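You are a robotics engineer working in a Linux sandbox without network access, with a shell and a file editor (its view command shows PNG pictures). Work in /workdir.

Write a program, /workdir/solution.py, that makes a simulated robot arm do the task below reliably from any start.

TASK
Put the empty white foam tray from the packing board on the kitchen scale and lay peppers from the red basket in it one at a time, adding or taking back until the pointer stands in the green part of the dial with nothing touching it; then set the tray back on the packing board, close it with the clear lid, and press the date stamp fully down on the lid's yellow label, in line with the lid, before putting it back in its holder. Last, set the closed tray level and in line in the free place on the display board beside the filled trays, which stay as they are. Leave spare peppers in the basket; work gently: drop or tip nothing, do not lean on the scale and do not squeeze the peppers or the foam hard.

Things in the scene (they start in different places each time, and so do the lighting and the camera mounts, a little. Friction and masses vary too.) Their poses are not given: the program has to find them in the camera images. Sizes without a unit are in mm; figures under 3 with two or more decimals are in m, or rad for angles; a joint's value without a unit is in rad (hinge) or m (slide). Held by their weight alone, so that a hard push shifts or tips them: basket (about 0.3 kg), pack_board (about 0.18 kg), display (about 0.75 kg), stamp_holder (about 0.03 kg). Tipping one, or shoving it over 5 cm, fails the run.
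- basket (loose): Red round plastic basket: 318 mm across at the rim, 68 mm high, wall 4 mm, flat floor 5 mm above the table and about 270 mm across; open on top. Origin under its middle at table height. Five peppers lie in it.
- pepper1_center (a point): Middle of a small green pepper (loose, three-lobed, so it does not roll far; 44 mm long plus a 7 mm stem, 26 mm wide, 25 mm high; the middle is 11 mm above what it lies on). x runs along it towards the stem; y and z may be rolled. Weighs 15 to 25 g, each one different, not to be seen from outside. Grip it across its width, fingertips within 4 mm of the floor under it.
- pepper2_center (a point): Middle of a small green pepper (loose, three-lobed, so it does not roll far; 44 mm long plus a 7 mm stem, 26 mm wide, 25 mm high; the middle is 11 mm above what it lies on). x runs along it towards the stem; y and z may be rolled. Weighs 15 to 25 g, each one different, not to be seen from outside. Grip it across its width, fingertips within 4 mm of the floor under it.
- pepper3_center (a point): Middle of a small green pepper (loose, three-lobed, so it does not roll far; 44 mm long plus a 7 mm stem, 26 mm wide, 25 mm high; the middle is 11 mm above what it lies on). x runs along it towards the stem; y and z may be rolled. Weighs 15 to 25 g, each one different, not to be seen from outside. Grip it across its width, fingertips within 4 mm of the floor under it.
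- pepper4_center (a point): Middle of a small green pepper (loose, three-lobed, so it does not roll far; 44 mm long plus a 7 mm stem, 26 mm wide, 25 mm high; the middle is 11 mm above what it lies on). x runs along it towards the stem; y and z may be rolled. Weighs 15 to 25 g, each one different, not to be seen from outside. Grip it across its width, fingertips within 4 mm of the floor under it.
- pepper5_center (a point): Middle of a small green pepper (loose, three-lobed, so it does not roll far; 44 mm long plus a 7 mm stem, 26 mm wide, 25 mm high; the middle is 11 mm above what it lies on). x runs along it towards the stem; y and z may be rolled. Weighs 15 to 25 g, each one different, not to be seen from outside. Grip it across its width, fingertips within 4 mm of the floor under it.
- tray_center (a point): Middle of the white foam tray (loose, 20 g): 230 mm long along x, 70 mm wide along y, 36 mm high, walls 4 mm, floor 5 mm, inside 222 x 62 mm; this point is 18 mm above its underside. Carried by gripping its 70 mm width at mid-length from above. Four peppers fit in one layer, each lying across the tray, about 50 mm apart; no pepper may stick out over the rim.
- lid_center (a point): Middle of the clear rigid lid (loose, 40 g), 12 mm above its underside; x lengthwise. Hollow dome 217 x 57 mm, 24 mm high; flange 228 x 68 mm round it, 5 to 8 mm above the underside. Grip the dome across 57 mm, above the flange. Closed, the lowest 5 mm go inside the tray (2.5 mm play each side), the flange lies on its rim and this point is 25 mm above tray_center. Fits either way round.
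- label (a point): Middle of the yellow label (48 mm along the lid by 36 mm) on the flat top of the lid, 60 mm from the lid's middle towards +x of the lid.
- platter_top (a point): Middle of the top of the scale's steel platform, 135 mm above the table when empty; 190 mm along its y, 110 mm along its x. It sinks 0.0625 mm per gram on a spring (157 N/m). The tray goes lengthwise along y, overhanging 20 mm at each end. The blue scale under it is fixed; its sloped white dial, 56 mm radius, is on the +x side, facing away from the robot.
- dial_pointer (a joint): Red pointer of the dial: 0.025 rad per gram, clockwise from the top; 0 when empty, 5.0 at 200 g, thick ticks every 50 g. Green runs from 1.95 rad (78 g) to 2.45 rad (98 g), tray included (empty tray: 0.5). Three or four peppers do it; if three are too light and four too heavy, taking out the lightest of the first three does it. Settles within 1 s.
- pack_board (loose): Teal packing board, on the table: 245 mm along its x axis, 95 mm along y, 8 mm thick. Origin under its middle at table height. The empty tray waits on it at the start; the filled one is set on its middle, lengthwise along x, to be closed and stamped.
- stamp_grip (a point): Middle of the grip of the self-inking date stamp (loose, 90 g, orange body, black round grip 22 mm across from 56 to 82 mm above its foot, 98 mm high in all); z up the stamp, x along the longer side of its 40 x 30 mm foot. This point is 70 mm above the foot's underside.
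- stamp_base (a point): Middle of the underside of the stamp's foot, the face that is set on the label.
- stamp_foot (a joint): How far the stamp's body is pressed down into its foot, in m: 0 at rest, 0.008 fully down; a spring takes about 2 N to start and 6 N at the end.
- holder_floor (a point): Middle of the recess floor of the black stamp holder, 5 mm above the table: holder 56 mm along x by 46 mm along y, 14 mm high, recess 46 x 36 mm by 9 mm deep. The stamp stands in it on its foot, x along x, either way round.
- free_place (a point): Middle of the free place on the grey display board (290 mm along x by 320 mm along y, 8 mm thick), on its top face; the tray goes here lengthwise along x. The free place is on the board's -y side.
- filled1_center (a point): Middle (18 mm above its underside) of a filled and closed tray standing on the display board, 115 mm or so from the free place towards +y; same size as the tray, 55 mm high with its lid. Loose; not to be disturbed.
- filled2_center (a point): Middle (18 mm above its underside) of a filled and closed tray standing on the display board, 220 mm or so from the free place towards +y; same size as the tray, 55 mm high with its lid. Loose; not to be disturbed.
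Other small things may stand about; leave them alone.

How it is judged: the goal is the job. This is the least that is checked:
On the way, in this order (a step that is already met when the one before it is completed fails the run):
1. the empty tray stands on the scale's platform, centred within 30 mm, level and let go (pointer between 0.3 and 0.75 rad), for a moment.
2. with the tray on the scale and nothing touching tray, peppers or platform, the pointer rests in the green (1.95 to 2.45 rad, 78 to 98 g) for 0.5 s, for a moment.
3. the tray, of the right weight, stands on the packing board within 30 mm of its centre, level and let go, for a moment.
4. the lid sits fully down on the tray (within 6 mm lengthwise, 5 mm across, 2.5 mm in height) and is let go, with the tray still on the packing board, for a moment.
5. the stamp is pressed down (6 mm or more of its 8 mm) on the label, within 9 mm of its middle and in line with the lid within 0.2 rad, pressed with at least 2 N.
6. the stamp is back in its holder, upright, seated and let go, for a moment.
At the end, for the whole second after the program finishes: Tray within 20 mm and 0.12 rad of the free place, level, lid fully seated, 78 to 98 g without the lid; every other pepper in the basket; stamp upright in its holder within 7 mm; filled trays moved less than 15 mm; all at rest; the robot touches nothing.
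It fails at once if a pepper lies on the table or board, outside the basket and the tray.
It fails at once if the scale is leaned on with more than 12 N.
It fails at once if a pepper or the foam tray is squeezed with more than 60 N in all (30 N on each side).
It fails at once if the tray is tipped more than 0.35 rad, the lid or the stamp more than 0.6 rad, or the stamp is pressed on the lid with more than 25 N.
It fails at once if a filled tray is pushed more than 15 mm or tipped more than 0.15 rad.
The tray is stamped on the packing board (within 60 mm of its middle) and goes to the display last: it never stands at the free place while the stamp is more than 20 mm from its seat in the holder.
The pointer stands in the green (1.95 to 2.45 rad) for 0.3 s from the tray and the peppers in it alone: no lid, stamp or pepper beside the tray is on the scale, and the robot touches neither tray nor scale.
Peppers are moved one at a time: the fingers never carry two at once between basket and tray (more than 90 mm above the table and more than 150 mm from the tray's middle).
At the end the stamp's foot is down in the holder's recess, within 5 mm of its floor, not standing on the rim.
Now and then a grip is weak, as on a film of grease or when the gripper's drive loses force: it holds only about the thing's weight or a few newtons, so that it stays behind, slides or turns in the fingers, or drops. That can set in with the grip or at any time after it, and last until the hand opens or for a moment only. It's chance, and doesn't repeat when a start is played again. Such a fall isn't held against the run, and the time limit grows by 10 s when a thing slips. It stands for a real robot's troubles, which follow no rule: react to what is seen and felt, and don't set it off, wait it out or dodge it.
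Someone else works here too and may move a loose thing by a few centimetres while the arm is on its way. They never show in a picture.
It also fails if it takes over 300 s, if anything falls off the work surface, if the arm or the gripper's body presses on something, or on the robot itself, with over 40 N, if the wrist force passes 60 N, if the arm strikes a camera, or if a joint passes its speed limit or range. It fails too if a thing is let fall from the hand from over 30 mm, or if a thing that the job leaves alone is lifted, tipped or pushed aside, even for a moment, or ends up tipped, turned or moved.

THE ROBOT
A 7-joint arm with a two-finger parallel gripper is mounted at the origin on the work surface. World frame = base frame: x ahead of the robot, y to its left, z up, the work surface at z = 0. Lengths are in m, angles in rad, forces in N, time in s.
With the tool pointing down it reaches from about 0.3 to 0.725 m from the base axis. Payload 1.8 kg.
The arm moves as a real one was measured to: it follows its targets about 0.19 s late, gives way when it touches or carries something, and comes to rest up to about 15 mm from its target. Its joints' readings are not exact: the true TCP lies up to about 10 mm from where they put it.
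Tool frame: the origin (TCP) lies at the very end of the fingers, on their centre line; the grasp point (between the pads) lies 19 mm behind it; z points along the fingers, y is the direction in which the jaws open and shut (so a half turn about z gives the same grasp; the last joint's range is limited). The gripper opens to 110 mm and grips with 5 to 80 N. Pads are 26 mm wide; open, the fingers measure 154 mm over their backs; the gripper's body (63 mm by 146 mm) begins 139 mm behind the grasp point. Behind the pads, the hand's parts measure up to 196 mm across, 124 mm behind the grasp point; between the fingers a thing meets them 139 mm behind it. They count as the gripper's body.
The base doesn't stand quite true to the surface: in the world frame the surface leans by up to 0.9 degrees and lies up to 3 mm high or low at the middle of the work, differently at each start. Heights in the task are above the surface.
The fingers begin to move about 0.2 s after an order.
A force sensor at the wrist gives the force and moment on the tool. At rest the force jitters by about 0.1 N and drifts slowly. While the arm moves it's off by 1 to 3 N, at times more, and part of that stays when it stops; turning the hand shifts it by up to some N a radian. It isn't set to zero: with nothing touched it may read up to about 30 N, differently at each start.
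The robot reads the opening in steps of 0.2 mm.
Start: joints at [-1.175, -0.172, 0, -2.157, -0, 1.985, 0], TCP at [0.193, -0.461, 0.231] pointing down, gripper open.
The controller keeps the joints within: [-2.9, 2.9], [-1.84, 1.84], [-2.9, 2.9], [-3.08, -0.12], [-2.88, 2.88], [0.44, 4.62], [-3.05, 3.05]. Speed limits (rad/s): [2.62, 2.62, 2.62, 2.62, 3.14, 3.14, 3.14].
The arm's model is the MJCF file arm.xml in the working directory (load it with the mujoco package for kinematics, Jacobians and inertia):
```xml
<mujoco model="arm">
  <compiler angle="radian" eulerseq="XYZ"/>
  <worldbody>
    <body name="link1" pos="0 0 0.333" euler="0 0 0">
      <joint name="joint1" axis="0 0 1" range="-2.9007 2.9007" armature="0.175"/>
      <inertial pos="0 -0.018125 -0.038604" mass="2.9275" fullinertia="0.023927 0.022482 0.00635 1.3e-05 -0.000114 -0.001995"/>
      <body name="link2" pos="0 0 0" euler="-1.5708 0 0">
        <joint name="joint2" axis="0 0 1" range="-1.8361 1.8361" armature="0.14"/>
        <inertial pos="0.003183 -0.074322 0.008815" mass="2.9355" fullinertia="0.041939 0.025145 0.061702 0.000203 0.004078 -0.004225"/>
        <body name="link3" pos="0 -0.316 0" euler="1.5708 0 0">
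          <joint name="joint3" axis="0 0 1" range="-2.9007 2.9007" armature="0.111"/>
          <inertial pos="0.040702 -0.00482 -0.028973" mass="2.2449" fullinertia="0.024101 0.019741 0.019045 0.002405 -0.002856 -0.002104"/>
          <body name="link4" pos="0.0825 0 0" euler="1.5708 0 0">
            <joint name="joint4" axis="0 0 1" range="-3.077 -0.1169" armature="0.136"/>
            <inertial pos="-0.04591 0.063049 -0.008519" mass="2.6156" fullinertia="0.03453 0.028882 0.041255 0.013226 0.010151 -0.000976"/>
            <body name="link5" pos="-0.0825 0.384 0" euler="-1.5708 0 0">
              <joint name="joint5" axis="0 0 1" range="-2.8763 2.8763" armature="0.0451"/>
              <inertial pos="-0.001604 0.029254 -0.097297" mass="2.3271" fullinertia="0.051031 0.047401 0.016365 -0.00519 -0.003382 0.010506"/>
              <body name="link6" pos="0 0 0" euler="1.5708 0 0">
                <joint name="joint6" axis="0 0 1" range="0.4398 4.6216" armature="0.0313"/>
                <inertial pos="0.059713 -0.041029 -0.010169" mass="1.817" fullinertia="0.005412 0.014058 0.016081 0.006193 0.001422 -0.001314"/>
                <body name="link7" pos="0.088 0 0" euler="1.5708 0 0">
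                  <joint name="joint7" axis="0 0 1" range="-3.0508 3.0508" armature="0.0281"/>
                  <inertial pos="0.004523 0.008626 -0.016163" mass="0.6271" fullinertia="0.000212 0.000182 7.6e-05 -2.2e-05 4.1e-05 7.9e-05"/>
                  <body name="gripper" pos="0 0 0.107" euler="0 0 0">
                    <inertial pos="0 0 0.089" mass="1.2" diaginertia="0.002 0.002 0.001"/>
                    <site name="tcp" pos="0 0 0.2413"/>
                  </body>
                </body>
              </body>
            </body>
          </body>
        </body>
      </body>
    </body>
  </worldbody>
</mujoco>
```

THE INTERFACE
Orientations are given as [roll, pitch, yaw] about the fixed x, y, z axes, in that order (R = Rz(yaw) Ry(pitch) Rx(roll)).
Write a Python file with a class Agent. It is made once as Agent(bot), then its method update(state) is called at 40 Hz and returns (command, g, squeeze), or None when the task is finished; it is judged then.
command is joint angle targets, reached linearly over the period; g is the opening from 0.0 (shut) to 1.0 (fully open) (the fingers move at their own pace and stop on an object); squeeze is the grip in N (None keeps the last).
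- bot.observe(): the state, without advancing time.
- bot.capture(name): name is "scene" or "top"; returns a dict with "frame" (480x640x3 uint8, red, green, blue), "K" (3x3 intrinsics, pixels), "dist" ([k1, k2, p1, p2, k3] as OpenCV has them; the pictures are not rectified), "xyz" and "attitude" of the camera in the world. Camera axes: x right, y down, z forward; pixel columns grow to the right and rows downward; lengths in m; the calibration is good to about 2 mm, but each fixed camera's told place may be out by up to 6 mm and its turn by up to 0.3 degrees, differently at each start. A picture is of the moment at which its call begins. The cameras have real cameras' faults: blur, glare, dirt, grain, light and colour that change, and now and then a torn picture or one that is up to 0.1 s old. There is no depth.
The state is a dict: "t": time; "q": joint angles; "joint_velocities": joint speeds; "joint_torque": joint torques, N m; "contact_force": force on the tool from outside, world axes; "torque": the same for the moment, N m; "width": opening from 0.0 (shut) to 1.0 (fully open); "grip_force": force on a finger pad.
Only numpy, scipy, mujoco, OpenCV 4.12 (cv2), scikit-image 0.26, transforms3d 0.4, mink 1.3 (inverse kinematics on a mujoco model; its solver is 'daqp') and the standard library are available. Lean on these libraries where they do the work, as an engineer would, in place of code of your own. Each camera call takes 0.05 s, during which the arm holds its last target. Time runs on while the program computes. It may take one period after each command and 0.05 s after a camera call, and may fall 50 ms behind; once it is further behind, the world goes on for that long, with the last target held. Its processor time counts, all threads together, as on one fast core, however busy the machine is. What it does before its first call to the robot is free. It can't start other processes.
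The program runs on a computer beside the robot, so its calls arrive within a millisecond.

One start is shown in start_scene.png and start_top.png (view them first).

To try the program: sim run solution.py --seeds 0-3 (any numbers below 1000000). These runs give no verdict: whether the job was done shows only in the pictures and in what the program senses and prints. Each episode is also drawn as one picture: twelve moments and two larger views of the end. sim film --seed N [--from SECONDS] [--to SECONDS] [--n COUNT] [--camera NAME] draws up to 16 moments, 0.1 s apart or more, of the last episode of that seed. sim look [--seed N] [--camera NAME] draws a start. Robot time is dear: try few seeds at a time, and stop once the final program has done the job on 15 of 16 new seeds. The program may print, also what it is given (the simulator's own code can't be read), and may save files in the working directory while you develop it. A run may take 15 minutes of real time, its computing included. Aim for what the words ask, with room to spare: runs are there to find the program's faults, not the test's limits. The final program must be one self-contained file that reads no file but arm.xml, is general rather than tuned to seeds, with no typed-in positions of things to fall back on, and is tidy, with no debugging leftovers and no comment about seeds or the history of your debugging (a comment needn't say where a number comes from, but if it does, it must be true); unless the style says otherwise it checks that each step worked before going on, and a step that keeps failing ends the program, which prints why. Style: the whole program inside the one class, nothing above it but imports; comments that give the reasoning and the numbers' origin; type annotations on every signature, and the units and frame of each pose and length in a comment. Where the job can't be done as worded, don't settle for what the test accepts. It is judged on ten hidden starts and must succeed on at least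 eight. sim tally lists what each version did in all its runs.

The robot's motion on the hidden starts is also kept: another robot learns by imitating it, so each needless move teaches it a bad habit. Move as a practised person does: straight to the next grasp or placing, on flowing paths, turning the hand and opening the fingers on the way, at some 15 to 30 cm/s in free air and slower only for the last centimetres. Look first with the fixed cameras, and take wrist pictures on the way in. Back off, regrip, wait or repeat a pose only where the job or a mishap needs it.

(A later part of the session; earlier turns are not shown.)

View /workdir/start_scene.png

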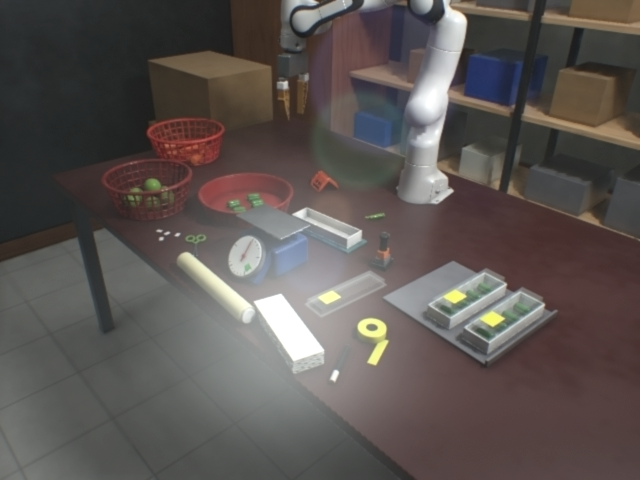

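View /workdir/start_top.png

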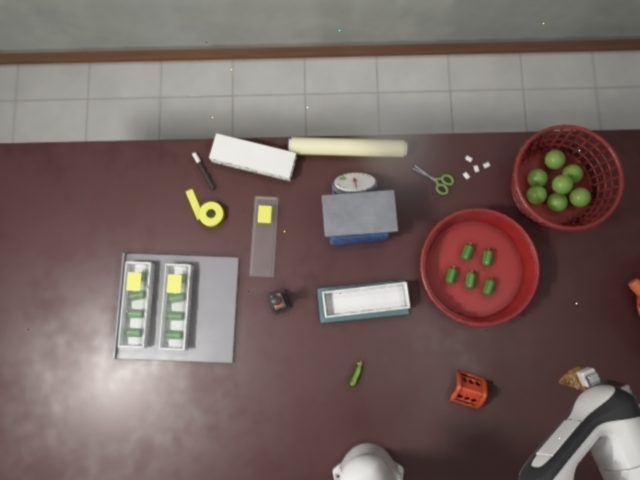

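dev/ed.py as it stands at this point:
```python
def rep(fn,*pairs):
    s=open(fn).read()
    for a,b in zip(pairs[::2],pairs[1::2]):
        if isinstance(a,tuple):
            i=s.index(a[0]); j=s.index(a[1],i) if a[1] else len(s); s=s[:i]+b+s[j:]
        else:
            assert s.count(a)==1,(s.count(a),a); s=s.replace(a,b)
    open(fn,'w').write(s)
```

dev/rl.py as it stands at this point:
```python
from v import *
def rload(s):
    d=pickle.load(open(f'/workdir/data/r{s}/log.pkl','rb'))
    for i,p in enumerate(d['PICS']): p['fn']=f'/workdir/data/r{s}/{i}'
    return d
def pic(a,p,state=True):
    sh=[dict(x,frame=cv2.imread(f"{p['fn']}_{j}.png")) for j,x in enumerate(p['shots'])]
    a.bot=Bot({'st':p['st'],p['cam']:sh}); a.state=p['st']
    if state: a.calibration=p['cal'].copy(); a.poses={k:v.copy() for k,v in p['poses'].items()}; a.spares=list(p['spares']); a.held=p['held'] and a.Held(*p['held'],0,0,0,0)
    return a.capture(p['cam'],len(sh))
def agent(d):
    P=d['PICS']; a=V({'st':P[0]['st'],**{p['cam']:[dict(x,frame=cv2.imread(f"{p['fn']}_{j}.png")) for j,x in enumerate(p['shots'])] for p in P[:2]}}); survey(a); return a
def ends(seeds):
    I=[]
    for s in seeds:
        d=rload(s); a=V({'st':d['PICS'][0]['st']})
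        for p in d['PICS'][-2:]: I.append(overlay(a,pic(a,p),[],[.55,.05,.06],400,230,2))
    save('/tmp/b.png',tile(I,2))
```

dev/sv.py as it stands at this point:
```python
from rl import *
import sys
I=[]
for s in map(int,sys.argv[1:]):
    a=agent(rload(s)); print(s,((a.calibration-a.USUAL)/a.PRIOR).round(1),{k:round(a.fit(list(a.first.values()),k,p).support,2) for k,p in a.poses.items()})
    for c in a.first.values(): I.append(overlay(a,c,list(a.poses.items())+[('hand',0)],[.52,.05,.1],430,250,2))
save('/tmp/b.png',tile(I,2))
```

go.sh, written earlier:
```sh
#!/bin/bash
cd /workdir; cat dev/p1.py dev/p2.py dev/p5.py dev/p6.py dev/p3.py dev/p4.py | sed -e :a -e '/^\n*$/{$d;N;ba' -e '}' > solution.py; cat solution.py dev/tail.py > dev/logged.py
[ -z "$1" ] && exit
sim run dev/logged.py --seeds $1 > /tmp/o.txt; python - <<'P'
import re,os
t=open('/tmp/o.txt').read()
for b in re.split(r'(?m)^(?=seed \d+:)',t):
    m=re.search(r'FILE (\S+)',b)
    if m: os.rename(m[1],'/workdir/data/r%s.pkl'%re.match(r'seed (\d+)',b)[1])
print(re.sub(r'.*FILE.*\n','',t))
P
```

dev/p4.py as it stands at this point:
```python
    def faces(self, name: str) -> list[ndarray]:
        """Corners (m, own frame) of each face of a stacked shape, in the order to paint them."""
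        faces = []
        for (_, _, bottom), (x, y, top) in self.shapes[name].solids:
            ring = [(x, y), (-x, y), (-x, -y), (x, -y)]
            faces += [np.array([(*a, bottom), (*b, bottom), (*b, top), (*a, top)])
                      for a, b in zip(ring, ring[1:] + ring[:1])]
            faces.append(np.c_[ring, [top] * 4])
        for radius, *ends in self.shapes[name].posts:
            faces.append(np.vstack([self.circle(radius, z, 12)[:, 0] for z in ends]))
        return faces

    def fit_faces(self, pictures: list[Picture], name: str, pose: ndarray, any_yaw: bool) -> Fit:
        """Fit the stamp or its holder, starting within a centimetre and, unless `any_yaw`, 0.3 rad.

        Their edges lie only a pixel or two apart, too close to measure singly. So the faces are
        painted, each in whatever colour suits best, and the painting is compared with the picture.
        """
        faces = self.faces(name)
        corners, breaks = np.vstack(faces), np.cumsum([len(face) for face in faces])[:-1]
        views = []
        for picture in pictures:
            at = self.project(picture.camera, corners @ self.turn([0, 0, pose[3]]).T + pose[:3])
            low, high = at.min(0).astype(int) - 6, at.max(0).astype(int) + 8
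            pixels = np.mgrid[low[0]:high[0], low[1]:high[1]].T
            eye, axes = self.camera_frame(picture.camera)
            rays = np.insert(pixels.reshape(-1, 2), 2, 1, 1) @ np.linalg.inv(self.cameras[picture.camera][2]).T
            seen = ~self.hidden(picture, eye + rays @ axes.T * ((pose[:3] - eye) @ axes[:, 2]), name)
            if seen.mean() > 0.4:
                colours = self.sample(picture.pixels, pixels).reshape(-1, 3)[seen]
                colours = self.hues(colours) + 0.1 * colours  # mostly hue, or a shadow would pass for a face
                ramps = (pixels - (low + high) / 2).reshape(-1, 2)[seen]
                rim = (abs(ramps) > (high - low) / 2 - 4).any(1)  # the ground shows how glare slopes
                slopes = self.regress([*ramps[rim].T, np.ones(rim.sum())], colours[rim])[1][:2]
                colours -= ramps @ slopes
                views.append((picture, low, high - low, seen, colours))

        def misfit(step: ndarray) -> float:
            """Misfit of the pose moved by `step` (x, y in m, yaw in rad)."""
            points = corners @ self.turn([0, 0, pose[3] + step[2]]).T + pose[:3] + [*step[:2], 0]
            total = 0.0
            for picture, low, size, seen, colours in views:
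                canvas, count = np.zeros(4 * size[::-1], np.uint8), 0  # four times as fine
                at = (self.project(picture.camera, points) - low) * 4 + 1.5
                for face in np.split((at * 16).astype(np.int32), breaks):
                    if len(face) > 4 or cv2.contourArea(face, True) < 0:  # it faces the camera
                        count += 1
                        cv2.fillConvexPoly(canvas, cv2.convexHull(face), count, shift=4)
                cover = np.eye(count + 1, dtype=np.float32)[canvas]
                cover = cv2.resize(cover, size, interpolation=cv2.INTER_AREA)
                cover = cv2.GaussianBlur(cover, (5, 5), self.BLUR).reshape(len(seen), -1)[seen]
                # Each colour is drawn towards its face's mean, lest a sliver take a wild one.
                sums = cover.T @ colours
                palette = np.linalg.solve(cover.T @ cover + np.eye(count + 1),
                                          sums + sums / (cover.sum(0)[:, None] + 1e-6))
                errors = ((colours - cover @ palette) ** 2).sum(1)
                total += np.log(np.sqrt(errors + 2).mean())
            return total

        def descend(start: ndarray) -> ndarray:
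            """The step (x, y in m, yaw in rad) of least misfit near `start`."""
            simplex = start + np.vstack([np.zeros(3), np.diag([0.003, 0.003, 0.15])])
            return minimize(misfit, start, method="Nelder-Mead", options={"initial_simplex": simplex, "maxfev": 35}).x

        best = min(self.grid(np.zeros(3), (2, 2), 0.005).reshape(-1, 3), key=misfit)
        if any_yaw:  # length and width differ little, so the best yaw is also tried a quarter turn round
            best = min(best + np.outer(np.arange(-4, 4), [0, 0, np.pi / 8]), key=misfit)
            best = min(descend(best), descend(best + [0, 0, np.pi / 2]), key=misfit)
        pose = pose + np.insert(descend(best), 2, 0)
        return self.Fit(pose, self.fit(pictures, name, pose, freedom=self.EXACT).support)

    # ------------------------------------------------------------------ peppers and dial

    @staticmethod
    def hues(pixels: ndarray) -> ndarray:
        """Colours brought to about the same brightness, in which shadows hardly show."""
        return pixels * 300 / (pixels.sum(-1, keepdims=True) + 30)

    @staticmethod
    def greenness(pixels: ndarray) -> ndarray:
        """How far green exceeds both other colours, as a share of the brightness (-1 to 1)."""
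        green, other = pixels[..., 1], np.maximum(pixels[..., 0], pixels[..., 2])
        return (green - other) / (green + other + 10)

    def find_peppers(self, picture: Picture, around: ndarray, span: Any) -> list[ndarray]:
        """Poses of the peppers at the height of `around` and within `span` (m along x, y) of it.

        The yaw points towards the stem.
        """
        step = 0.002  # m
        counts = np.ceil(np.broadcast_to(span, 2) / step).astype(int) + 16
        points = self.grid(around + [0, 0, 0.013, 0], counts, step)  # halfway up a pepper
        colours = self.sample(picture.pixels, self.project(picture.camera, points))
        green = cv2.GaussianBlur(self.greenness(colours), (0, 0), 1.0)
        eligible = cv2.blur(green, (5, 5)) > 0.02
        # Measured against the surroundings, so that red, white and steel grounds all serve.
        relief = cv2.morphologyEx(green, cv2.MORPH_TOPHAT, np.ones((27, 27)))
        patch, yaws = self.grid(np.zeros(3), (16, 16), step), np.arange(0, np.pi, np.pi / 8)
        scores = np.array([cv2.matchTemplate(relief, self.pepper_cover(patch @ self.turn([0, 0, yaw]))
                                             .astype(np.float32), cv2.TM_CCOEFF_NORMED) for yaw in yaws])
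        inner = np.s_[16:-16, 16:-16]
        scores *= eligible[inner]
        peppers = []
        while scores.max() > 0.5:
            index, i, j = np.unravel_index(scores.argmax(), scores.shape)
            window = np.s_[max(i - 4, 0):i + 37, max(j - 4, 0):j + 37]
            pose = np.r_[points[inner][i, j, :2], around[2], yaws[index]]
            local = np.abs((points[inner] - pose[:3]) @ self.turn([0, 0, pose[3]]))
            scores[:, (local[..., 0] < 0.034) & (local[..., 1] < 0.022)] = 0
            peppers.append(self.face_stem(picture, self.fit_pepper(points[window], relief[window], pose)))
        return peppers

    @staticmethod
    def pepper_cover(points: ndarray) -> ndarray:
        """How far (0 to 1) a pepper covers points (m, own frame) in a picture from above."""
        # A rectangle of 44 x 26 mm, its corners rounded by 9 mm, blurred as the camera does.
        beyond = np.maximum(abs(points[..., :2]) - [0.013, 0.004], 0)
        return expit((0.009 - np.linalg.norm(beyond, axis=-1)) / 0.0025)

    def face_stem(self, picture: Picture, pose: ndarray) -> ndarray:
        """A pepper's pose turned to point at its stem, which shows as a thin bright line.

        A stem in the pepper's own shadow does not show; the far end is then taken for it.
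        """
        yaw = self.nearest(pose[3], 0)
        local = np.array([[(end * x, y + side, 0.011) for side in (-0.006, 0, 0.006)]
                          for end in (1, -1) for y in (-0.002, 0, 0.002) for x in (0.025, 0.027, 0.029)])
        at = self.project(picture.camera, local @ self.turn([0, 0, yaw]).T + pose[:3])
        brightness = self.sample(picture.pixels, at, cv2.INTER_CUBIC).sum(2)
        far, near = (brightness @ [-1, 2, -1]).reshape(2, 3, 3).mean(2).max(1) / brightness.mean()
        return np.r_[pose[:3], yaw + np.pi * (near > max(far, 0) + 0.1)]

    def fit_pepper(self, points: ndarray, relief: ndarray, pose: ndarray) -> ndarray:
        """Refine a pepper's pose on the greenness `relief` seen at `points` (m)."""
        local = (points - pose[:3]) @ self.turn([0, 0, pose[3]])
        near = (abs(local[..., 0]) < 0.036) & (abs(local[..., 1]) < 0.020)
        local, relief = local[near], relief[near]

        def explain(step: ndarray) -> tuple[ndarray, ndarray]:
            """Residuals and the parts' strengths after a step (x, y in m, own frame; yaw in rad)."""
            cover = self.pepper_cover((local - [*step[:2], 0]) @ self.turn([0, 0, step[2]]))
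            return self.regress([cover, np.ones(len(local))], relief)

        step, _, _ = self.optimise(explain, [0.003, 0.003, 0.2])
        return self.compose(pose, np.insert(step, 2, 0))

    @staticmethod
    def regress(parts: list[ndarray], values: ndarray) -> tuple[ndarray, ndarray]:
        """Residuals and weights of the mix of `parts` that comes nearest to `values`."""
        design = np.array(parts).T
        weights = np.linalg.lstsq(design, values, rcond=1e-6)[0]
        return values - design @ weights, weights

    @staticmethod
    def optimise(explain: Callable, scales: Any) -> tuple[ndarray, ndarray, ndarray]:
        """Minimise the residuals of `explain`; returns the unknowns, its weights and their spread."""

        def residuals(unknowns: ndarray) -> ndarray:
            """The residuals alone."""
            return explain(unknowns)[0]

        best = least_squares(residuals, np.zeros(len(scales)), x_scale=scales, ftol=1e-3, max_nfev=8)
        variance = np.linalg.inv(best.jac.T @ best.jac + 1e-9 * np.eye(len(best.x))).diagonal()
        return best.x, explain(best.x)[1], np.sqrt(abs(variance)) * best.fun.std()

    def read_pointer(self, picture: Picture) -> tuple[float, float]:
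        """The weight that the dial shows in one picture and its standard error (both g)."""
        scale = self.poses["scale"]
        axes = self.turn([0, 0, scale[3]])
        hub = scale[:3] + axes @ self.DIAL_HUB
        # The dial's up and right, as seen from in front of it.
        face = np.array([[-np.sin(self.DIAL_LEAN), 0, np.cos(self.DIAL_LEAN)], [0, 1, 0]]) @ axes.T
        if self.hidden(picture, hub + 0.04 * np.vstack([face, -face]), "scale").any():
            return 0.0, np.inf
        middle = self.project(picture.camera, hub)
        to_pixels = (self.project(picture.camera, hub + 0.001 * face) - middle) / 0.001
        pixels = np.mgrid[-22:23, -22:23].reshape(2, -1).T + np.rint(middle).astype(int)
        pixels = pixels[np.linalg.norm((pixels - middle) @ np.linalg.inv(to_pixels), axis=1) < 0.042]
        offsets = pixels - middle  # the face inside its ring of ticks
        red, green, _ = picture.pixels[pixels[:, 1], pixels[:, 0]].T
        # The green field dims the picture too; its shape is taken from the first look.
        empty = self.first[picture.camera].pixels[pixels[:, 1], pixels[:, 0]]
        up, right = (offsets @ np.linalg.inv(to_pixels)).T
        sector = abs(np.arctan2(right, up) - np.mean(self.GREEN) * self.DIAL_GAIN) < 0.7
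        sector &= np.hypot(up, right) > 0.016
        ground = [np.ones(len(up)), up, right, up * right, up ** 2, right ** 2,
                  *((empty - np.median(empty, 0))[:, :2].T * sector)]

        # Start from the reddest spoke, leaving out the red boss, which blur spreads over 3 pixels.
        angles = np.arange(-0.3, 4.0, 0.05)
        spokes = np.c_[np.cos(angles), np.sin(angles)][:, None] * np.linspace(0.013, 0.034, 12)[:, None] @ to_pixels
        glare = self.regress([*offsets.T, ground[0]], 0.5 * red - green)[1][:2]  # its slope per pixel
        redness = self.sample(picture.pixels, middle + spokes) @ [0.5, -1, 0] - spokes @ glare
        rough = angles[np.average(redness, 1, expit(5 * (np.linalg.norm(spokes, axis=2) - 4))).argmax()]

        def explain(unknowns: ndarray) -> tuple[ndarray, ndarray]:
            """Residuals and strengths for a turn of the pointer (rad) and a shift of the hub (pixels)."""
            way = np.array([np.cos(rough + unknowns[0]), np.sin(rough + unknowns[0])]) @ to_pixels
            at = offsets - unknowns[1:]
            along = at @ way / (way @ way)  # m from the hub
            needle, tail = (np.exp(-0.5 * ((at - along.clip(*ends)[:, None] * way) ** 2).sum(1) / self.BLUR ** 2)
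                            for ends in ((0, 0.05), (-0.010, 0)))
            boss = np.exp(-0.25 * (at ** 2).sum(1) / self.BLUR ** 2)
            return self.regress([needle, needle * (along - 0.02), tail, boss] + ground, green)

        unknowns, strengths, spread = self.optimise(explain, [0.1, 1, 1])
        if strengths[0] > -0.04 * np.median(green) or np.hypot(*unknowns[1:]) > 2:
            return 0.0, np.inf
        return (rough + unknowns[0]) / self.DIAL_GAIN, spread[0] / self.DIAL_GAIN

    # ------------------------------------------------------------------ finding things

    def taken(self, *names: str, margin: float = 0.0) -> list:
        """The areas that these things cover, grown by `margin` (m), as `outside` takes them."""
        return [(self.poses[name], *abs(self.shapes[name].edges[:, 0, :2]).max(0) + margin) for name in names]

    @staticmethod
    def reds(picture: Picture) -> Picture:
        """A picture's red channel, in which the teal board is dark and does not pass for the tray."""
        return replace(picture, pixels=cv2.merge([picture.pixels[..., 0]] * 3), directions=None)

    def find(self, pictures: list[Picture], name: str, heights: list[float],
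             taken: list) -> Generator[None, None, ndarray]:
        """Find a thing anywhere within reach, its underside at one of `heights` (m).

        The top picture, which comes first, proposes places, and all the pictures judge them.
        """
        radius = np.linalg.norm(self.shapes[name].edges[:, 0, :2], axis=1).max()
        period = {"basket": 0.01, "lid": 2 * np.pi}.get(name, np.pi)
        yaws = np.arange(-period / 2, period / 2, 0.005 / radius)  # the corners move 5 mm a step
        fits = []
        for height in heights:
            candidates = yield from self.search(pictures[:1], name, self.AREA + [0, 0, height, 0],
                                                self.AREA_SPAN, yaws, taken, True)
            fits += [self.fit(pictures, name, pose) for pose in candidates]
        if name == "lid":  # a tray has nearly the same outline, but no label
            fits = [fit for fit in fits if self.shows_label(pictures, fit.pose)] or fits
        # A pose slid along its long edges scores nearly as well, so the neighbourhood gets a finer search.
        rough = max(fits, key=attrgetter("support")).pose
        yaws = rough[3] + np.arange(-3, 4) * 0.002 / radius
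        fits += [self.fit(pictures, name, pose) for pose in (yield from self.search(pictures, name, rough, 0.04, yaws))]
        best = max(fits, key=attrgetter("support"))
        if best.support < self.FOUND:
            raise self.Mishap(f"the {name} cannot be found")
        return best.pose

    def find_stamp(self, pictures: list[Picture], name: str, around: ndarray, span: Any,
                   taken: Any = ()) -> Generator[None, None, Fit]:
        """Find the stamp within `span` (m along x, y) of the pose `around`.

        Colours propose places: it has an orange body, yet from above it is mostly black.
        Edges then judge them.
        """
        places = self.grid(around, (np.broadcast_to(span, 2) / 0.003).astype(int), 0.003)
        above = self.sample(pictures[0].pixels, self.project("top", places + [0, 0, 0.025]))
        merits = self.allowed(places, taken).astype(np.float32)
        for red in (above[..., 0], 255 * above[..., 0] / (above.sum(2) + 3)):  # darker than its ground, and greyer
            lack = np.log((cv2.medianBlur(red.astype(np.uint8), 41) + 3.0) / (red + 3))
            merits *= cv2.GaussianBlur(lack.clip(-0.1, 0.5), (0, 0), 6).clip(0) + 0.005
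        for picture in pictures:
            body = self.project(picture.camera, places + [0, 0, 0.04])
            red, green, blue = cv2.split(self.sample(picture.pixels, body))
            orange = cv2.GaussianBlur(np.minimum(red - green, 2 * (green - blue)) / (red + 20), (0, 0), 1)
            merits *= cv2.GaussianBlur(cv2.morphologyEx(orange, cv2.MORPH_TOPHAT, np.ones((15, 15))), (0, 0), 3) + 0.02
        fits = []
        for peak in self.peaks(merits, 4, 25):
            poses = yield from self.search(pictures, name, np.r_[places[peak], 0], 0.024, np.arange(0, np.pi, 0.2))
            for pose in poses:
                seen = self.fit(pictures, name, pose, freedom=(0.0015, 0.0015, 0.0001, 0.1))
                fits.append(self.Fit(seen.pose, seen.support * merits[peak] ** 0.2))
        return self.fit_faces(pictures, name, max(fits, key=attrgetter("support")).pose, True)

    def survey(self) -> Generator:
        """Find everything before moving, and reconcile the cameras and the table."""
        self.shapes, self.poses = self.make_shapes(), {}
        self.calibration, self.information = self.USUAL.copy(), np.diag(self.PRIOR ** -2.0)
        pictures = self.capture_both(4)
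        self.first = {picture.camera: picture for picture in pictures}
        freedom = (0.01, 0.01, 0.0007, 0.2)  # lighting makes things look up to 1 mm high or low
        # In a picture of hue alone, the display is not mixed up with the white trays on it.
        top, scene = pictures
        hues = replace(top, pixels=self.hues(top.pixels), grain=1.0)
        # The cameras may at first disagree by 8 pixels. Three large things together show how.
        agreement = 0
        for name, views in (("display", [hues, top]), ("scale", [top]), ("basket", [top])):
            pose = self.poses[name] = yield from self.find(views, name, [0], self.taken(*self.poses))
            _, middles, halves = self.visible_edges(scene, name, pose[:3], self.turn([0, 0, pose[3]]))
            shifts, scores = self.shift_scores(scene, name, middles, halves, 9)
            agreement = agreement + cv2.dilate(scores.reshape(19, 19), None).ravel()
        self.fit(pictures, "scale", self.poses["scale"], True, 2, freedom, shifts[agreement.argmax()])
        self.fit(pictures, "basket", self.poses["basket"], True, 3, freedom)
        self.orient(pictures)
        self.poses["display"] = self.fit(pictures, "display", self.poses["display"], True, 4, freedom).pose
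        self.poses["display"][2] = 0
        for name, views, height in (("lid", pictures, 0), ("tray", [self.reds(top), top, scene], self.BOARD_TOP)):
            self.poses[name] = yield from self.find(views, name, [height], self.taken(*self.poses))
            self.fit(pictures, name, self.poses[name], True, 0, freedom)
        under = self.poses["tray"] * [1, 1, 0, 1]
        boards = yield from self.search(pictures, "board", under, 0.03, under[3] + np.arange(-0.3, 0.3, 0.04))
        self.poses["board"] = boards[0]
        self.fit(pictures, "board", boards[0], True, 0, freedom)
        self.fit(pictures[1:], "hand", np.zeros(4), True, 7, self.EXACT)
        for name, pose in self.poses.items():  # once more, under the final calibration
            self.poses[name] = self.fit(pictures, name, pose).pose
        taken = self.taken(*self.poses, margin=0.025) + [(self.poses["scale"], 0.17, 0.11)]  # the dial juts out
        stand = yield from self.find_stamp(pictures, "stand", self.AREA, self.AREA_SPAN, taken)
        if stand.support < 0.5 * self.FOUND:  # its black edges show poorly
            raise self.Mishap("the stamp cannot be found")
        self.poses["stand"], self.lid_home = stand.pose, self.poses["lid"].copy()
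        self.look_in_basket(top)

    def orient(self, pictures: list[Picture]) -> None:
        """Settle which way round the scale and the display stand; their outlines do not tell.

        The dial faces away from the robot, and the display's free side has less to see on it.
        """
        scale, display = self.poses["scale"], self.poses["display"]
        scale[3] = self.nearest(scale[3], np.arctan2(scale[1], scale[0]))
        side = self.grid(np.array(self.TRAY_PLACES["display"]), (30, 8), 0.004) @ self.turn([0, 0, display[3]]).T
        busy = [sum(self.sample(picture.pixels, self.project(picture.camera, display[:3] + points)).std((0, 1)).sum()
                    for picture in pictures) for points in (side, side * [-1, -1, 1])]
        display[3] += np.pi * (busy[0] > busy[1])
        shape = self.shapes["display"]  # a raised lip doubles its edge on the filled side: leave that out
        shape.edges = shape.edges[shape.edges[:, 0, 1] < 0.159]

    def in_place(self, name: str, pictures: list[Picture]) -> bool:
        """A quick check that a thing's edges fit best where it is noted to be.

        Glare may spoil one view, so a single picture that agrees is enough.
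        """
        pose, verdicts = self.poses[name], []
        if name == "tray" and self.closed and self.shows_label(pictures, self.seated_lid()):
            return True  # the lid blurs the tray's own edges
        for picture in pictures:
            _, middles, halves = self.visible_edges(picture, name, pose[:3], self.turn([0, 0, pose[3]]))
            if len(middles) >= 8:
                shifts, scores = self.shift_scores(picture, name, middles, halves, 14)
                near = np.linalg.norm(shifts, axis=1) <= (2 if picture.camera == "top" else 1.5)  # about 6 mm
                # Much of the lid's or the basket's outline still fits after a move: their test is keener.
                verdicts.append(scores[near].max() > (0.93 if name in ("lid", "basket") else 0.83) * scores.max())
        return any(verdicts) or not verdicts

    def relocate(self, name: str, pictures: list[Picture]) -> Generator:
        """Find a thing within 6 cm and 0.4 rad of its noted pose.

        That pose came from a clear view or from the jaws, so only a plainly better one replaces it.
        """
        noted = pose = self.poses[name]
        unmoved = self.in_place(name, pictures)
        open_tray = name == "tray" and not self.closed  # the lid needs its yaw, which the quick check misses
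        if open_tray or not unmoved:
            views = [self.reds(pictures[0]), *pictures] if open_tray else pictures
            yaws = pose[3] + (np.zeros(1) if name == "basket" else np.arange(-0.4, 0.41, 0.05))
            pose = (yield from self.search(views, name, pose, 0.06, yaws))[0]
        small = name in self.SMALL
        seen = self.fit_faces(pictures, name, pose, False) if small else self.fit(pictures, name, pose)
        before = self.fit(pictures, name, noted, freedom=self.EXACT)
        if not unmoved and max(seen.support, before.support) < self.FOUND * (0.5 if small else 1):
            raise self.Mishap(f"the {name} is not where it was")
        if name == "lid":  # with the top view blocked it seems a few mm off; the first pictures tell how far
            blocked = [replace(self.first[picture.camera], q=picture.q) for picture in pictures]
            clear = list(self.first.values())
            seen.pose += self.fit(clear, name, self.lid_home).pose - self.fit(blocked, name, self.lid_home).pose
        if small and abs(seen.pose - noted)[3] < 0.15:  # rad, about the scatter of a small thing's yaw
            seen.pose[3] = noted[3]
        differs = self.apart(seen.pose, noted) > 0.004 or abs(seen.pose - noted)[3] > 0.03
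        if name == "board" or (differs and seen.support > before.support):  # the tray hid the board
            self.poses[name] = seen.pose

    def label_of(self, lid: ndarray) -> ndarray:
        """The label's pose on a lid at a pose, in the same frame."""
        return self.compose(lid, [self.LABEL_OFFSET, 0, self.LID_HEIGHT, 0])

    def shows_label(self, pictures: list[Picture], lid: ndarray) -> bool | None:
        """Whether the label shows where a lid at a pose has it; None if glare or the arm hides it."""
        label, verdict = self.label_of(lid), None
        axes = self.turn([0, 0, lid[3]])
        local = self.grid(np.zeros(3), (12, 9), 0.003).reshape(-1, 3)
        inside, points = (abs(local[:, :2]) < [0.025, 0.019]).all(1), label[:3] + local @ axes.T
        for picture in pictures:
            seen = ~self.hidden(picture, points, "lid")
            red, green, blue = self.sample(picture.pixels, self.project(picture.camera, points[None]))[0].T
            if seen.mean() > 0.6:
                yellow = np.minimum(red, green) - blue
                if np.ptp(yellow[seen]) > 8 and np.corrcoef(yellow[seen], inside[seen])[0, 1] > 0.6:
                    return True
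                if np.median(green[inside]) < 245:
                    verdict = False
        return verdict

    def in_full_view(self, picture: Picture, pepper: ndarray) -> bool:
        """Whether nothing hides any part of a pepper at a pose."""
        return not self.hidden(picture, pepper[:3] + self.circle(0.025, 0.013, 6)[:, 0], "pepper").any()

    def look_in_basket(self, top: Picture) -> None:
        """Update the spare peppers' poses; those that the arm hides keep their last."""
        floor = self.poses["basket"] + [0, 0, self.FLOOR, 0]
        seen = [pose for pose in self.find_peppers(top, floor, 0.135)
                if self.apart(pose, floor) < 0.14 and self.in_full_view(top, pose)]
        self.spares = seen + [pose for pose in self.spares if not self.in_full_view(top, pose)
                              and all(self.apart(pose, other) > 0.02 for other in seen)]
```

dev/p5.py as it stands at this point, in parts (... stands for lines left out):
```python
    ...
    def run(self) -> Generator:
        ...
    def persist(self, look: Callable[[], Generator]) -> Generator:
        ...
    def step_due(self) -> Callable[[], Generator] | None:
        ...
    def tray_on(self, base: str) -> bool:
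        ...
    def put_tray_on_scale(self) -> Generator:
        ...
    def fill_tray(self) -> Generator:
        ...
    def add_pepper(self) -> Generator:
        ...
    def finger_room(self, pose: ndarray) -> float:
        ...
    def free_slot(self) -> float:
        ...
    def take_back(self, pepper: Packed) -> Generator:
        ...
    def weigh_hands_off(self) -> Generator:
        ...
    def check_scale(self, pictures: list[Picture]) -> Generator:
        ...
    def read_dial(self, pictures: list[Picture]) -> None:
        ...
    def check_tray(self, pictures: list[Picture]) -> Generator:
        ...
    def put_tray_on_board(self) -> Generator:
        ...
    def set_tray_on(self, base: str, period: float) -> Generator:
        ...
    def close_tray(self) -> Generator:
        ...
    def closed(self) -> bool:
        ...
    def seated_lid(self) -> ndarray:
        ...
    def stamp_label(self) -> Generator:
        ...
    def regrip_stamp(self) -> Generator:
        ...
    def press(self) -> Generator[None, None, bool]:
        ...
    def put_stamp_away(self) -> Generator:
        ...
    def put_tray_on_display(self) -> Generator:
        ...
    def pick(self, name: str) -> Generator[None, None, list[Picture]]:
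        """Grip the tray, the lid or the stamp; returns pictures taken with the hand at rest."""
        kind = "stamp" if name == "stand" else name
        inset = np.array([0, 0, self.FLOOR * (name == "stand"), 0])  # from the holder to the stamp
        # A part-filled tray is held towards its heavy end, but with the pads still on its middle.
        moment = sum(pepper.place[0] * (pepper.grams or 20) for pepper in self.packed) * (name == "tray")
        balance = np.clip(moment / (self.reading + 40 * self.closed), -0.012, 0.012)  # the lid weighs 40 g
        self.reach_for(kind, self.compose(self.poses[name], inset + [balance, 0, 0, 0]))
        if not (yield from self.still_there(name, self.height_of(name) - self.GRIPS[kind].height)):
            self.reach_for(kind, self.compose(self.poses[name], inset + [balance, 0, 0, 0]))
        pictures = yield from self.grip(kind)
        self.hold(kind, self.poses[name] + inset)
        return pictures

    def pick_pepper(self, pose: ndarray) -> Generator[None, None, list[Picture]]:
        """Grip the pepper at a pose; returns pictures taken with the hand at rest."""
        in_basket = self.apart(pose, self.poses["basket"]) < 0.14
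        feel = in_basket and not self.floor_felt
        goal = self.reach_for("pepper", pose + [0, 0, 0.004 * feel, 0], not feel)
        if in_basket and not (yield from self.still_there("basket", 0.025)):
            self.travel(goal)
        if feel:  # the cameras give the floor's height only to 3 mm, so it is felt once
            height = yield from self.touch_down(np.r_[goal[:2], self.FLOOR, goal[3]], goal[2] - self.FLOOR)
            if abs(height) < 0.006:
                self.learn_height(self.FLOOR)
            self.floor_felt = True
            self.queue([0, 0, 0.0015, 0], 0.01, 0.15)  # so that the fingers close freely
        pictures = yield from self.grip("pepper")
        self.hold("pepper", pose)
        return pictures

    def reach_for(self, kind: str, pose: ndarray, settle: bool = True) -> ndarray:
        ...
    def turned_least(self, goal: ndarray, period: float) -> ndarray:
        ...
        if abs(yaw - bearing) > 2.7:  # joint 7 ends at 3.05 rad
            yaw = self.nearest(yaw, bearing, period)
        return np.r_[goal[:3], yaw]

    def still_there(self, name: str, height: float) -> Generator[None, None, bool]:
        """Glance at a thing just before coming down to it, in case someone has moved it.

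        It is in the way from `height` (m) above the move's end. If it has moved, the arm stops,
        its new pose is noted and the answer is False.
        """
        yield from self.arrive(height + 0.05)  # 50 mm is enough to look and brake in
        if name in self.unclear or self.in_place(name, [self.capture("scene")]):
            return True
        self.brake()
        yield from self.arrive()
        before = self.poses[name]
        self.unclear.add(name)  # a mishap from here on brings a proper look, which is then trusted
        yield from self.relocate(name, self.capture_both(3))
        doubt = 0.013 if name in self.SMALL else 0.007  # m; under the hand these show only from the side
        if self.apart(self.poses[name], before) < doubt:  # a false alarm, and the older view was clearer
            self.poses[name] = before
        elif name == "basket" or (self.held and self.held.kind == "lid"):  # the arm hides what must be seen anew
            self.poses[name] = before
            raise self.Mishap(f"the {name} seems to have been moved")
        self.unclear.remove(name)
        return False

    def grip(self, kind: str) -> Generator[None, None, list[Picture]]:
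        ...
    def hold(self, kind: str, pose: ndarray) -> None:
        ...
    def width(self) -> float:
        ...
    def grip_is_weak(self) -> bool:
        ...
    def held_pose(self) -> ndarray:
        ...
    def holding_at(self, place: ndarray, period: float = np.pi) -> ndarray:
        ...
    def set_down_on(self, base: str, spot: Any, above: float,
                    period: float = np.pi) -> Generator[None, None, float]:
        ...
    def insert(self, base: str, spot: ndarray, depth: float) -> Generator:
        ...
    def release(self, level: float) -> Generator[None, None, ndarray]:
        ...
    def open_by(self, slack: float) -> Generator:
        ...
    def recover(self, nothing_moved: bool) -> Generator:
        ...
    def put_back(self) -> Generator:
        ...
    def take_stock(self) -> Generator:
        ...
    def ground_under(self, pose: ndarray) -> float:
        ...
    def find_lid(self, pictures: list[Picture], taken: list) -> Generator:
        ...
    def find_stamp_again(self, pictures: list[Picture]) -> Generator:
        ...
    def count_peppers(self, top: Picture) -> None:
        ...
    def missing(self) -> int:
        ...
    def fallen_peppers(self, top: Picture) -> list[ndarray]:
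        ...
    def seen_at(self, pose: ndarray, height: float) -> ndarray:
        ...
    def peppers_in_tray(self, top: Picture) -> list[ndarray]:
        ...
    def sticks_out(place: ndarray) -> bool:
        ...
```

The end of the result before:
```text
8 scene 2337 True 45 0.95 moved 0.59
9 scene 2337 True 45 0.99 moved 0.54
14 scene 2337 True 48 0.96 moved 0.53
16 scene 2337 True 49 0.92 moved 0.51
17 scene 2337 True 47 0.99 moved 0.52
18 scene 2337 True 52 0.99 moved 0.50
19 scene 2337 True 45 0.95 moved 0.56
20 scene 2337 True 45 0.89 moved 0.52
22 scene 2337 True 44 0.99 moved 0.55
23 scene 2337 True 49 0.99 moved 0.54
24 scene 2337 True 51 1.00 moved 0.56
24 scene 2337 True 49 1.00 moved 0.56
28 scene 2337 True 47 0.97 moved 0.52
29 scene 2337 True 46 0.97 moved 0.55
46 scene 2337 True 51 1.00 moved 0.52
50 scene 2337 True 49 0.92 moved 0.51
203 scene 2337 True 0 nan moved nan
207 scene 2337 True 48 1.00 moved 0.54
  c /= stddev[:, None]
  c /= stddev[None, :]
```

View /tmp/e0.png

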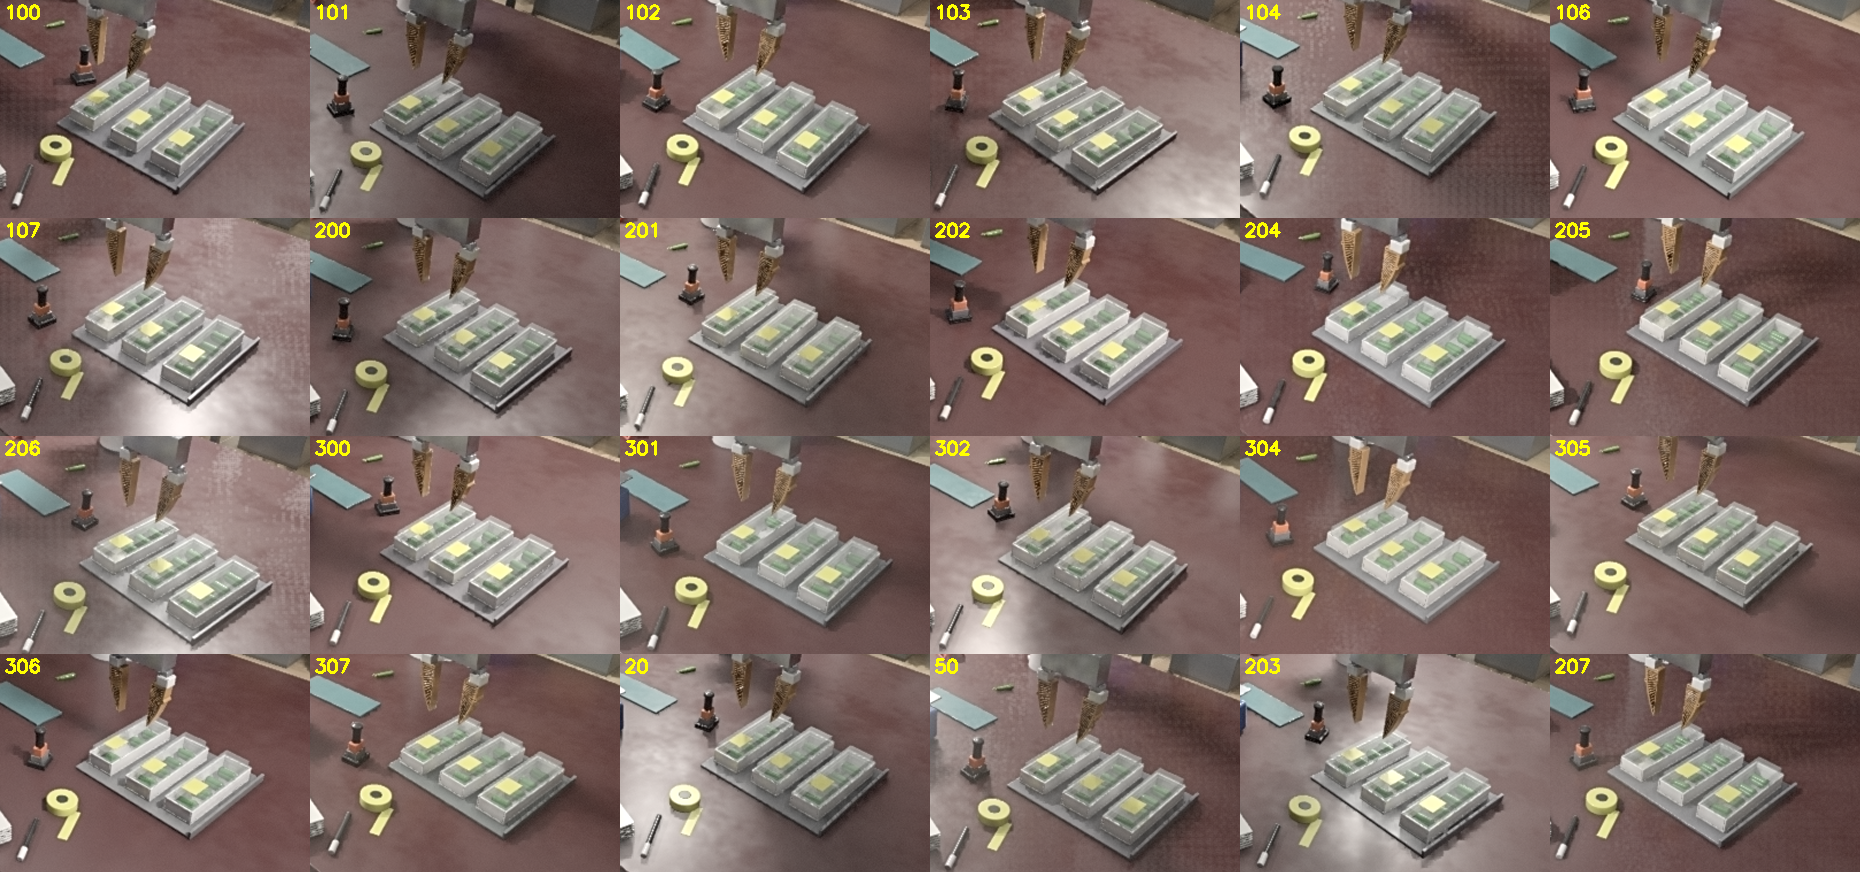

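```bash
cd /workdir/dev && export OMP_NUM_THREADS=1 && python - <<'E'
from ed import rep
rep('p4.py','''        for picture in pictures:
            _, middles, halves = self.visible_edges(picture, name, pose[:3], self.turn([0, 0, pose[3]]))
            if len(middles) >= 8:''','''        if name == "display" and any(self.display_unchanged(picture) for picture in pictures):
            return True  # a tray held over its free side hides the edge that matters most
        for picture in pictures:
            _, middles, halves = self.visible_edges(picture, name, pose[:3], self.turn([0, 0, pose[3]]))
            if len(middles) >= 8:''',
'''    def relocate(self''','''    def display_unchanged(self, picture: Picture) -> bool:
        """Whether the filled trays on the display look as they did in the first picture."""
        pose = self.poses["display"]
        points = self.grid(np.array([0, 0.06, 0.04]), (28, 20), 0.005) @ self.turn([0, 0, pose[3]]).T + pose[:3]
        then, now = (self.sample(self.edge_directions(view), self.project(view.camera, points)).ravel()
                     for view in (self.first[picture.camera], picture))
        # In logged pictures they correlate by about 0.9 or more, and by under 0.6 once shifted 12 mm.
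        return bool(then @ now > 0.72 * np.linalg.norm(then) * np.linalg.norm(now))

    def relocate(self''')
rep('p5.py','''        elif name == "basket" or (self.held and self.held.kind == "lid"):  # the arm hides what must be seen anew
''','''        elif name != "lid":  # its label pins the lid down; of other things the arm hides too much
''','''If it has moved, the arm stops,
        its new pose is noted and the answer is False.''','''If it seems to have moved, the
        arm stops for a second look and the answer is False.''')
E
./go.sh 406,407 | cut -c1-220; python - <<'E'
from rl import *
for s in (406,407,8,9,14,16,17,18,19,20,22,23,24,28,29,46,50,207):
    d=rload(s); a=V({'st':d['PICS'][0]['st']}); P=d['PICS']; a.first={p.camera:p for p in(pic(a,P[0]),pic(a,P[1]))}
    sh=a.shapes['display']; sh.edges=sh.edges[sh.edges[:,0,1]<.159]
    for p in P[2:]:
        if p['why']=='still_there' and p['held'] and p['held'][0]=='tray' and 'lid' not in p['poses']:
            c=pic(a,p); u=a.display_unchanged(c); m=[a.display_unchanged(replace(c,pixels=np.roll(c.pixels,k,(0,1)),directions=None)) for k in((0,4),(3,0),(2,3),(-2,3))]
            a.display_unchanged=lambda p:False; print(s,u,any(m),'edges alone',a.in_place('display',[c]),a.poses['display']); del a.display_unchanged
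E
python sv.py 406 407
```

View /tmp/b.png

```text
unused {'Grip', 'CREEP'}
seed 406: ran (67.03 s, 2.75 s of it while the program computed)
  peaks (forces smoothed over 0.04 s; joint_speed as a share of its limit): {'wrist_N': 10.38, 'joint_speed': 0.54}
  printed:
      # 34.2 weak pepper
    Done: 4 peppers, 94.6 g with the tray.
      # touch -0.6, board 1.9, tray -2.3, tray -1.2, holder -0.4, display 2.0
seed 407: ran (66.03 s, 2.58 s of it while the program computed)
  peaks (forces smoothed over 0.04 s; joint_speed as a share of its limit): {'wrist_N': 14.31, 'joint_speed': 0.57}
  printed:
    Done: 4 peppers, 91.0 g with the tray.
      # touch -1.4, board -0.9, tray -0.7, tray -0.5, holder -0.3, display 0.2
seed 406 drawn, picture: /workdir/pics/film_144_406.png
seed 407 drawn, picture: /workdir/pics/film_144_407.png
2 run

406 True False edges alone True [ 0.457  0.503 -0.    -0.038]
407 True False edges alone True [ 0.474  0.451 -0.    -0.018]
8 True False edges alone True [ 0.456  0.507 -0.    -0.003]
9 True False edges alone True [ 0.442  0.512  0.    -0.029]
14 True False edges alone True [ 0.466  0.514 -0.     0.043]
16 True False edges alone True [ 0.45   0.503 -0.     0.028]
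17 True False edges alone True [0.448 0.514 0.    0.025]
18 True False edges alone True [ 0.441  0.502  0.    -0.043]
19 True False edges alone True [ 0.435  0.503 -0.    -0.043]
20 True False edges alone True [ 0.435  0.522  0.    -0.008]
22 True False edges alone True [ 0.455  0.508 -0.     0.025]
23 True False edges alone True [ 0.437  0.511  0.    -0.012]
24 True False edges alone True [ 0.47   0.509  0.    -0.044]
24 True False edges alone True [ 0.469  0.509  0.    -0.044]
28 True False edges alone True [0.47  0.505 0.    0.058]
29 True False edges alone True [ 0.472  0.505  0.    -0.056]
46 True False edges alone True [ 0.454  0.512 -0.     0.007]
50 True False edges alone True [ 0.449  0.517 -0.     0.049]
207 True False edges alone True [ 0.469  0.517 -0.    -0.053]
406 [ 0.6 -0.   1.1 -0.6  0.7 -0.2 -0.  -0.   0.7 -0.4 -1.   0.2  0.3 -0.1  0.3 -0.1 -0.2  0.2 -0.8  0.3  1.4 -0.9] {'display': np.float64(0.86), 'scale': np.float64(0.92), 'basket': np.float64(0.93), 'lid': np.float64(0.8), 'tray': np.float64(0.84), 'board': np.float64(0.91), 'stand': np.float64(0.59)}
407 [ 0.9  0.4  1.2 -0.1  2.  -0.3 -0.4 -0.   0.8 -0.4 -1.5 -0.3  0.2  0.2  0.2 -0.1  0.1  0.6 -0.4 -0.9 -0.5 -0.5] {'display': np.float64(0.57), 'scale': np.float64(0.82), 'basket': np.float64(0.89), 'lid': np.float64(0.81), 'tray': np.float64(0.78), 'board': np.float64(0.83), 'stand': np.float64(0.49)}
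```

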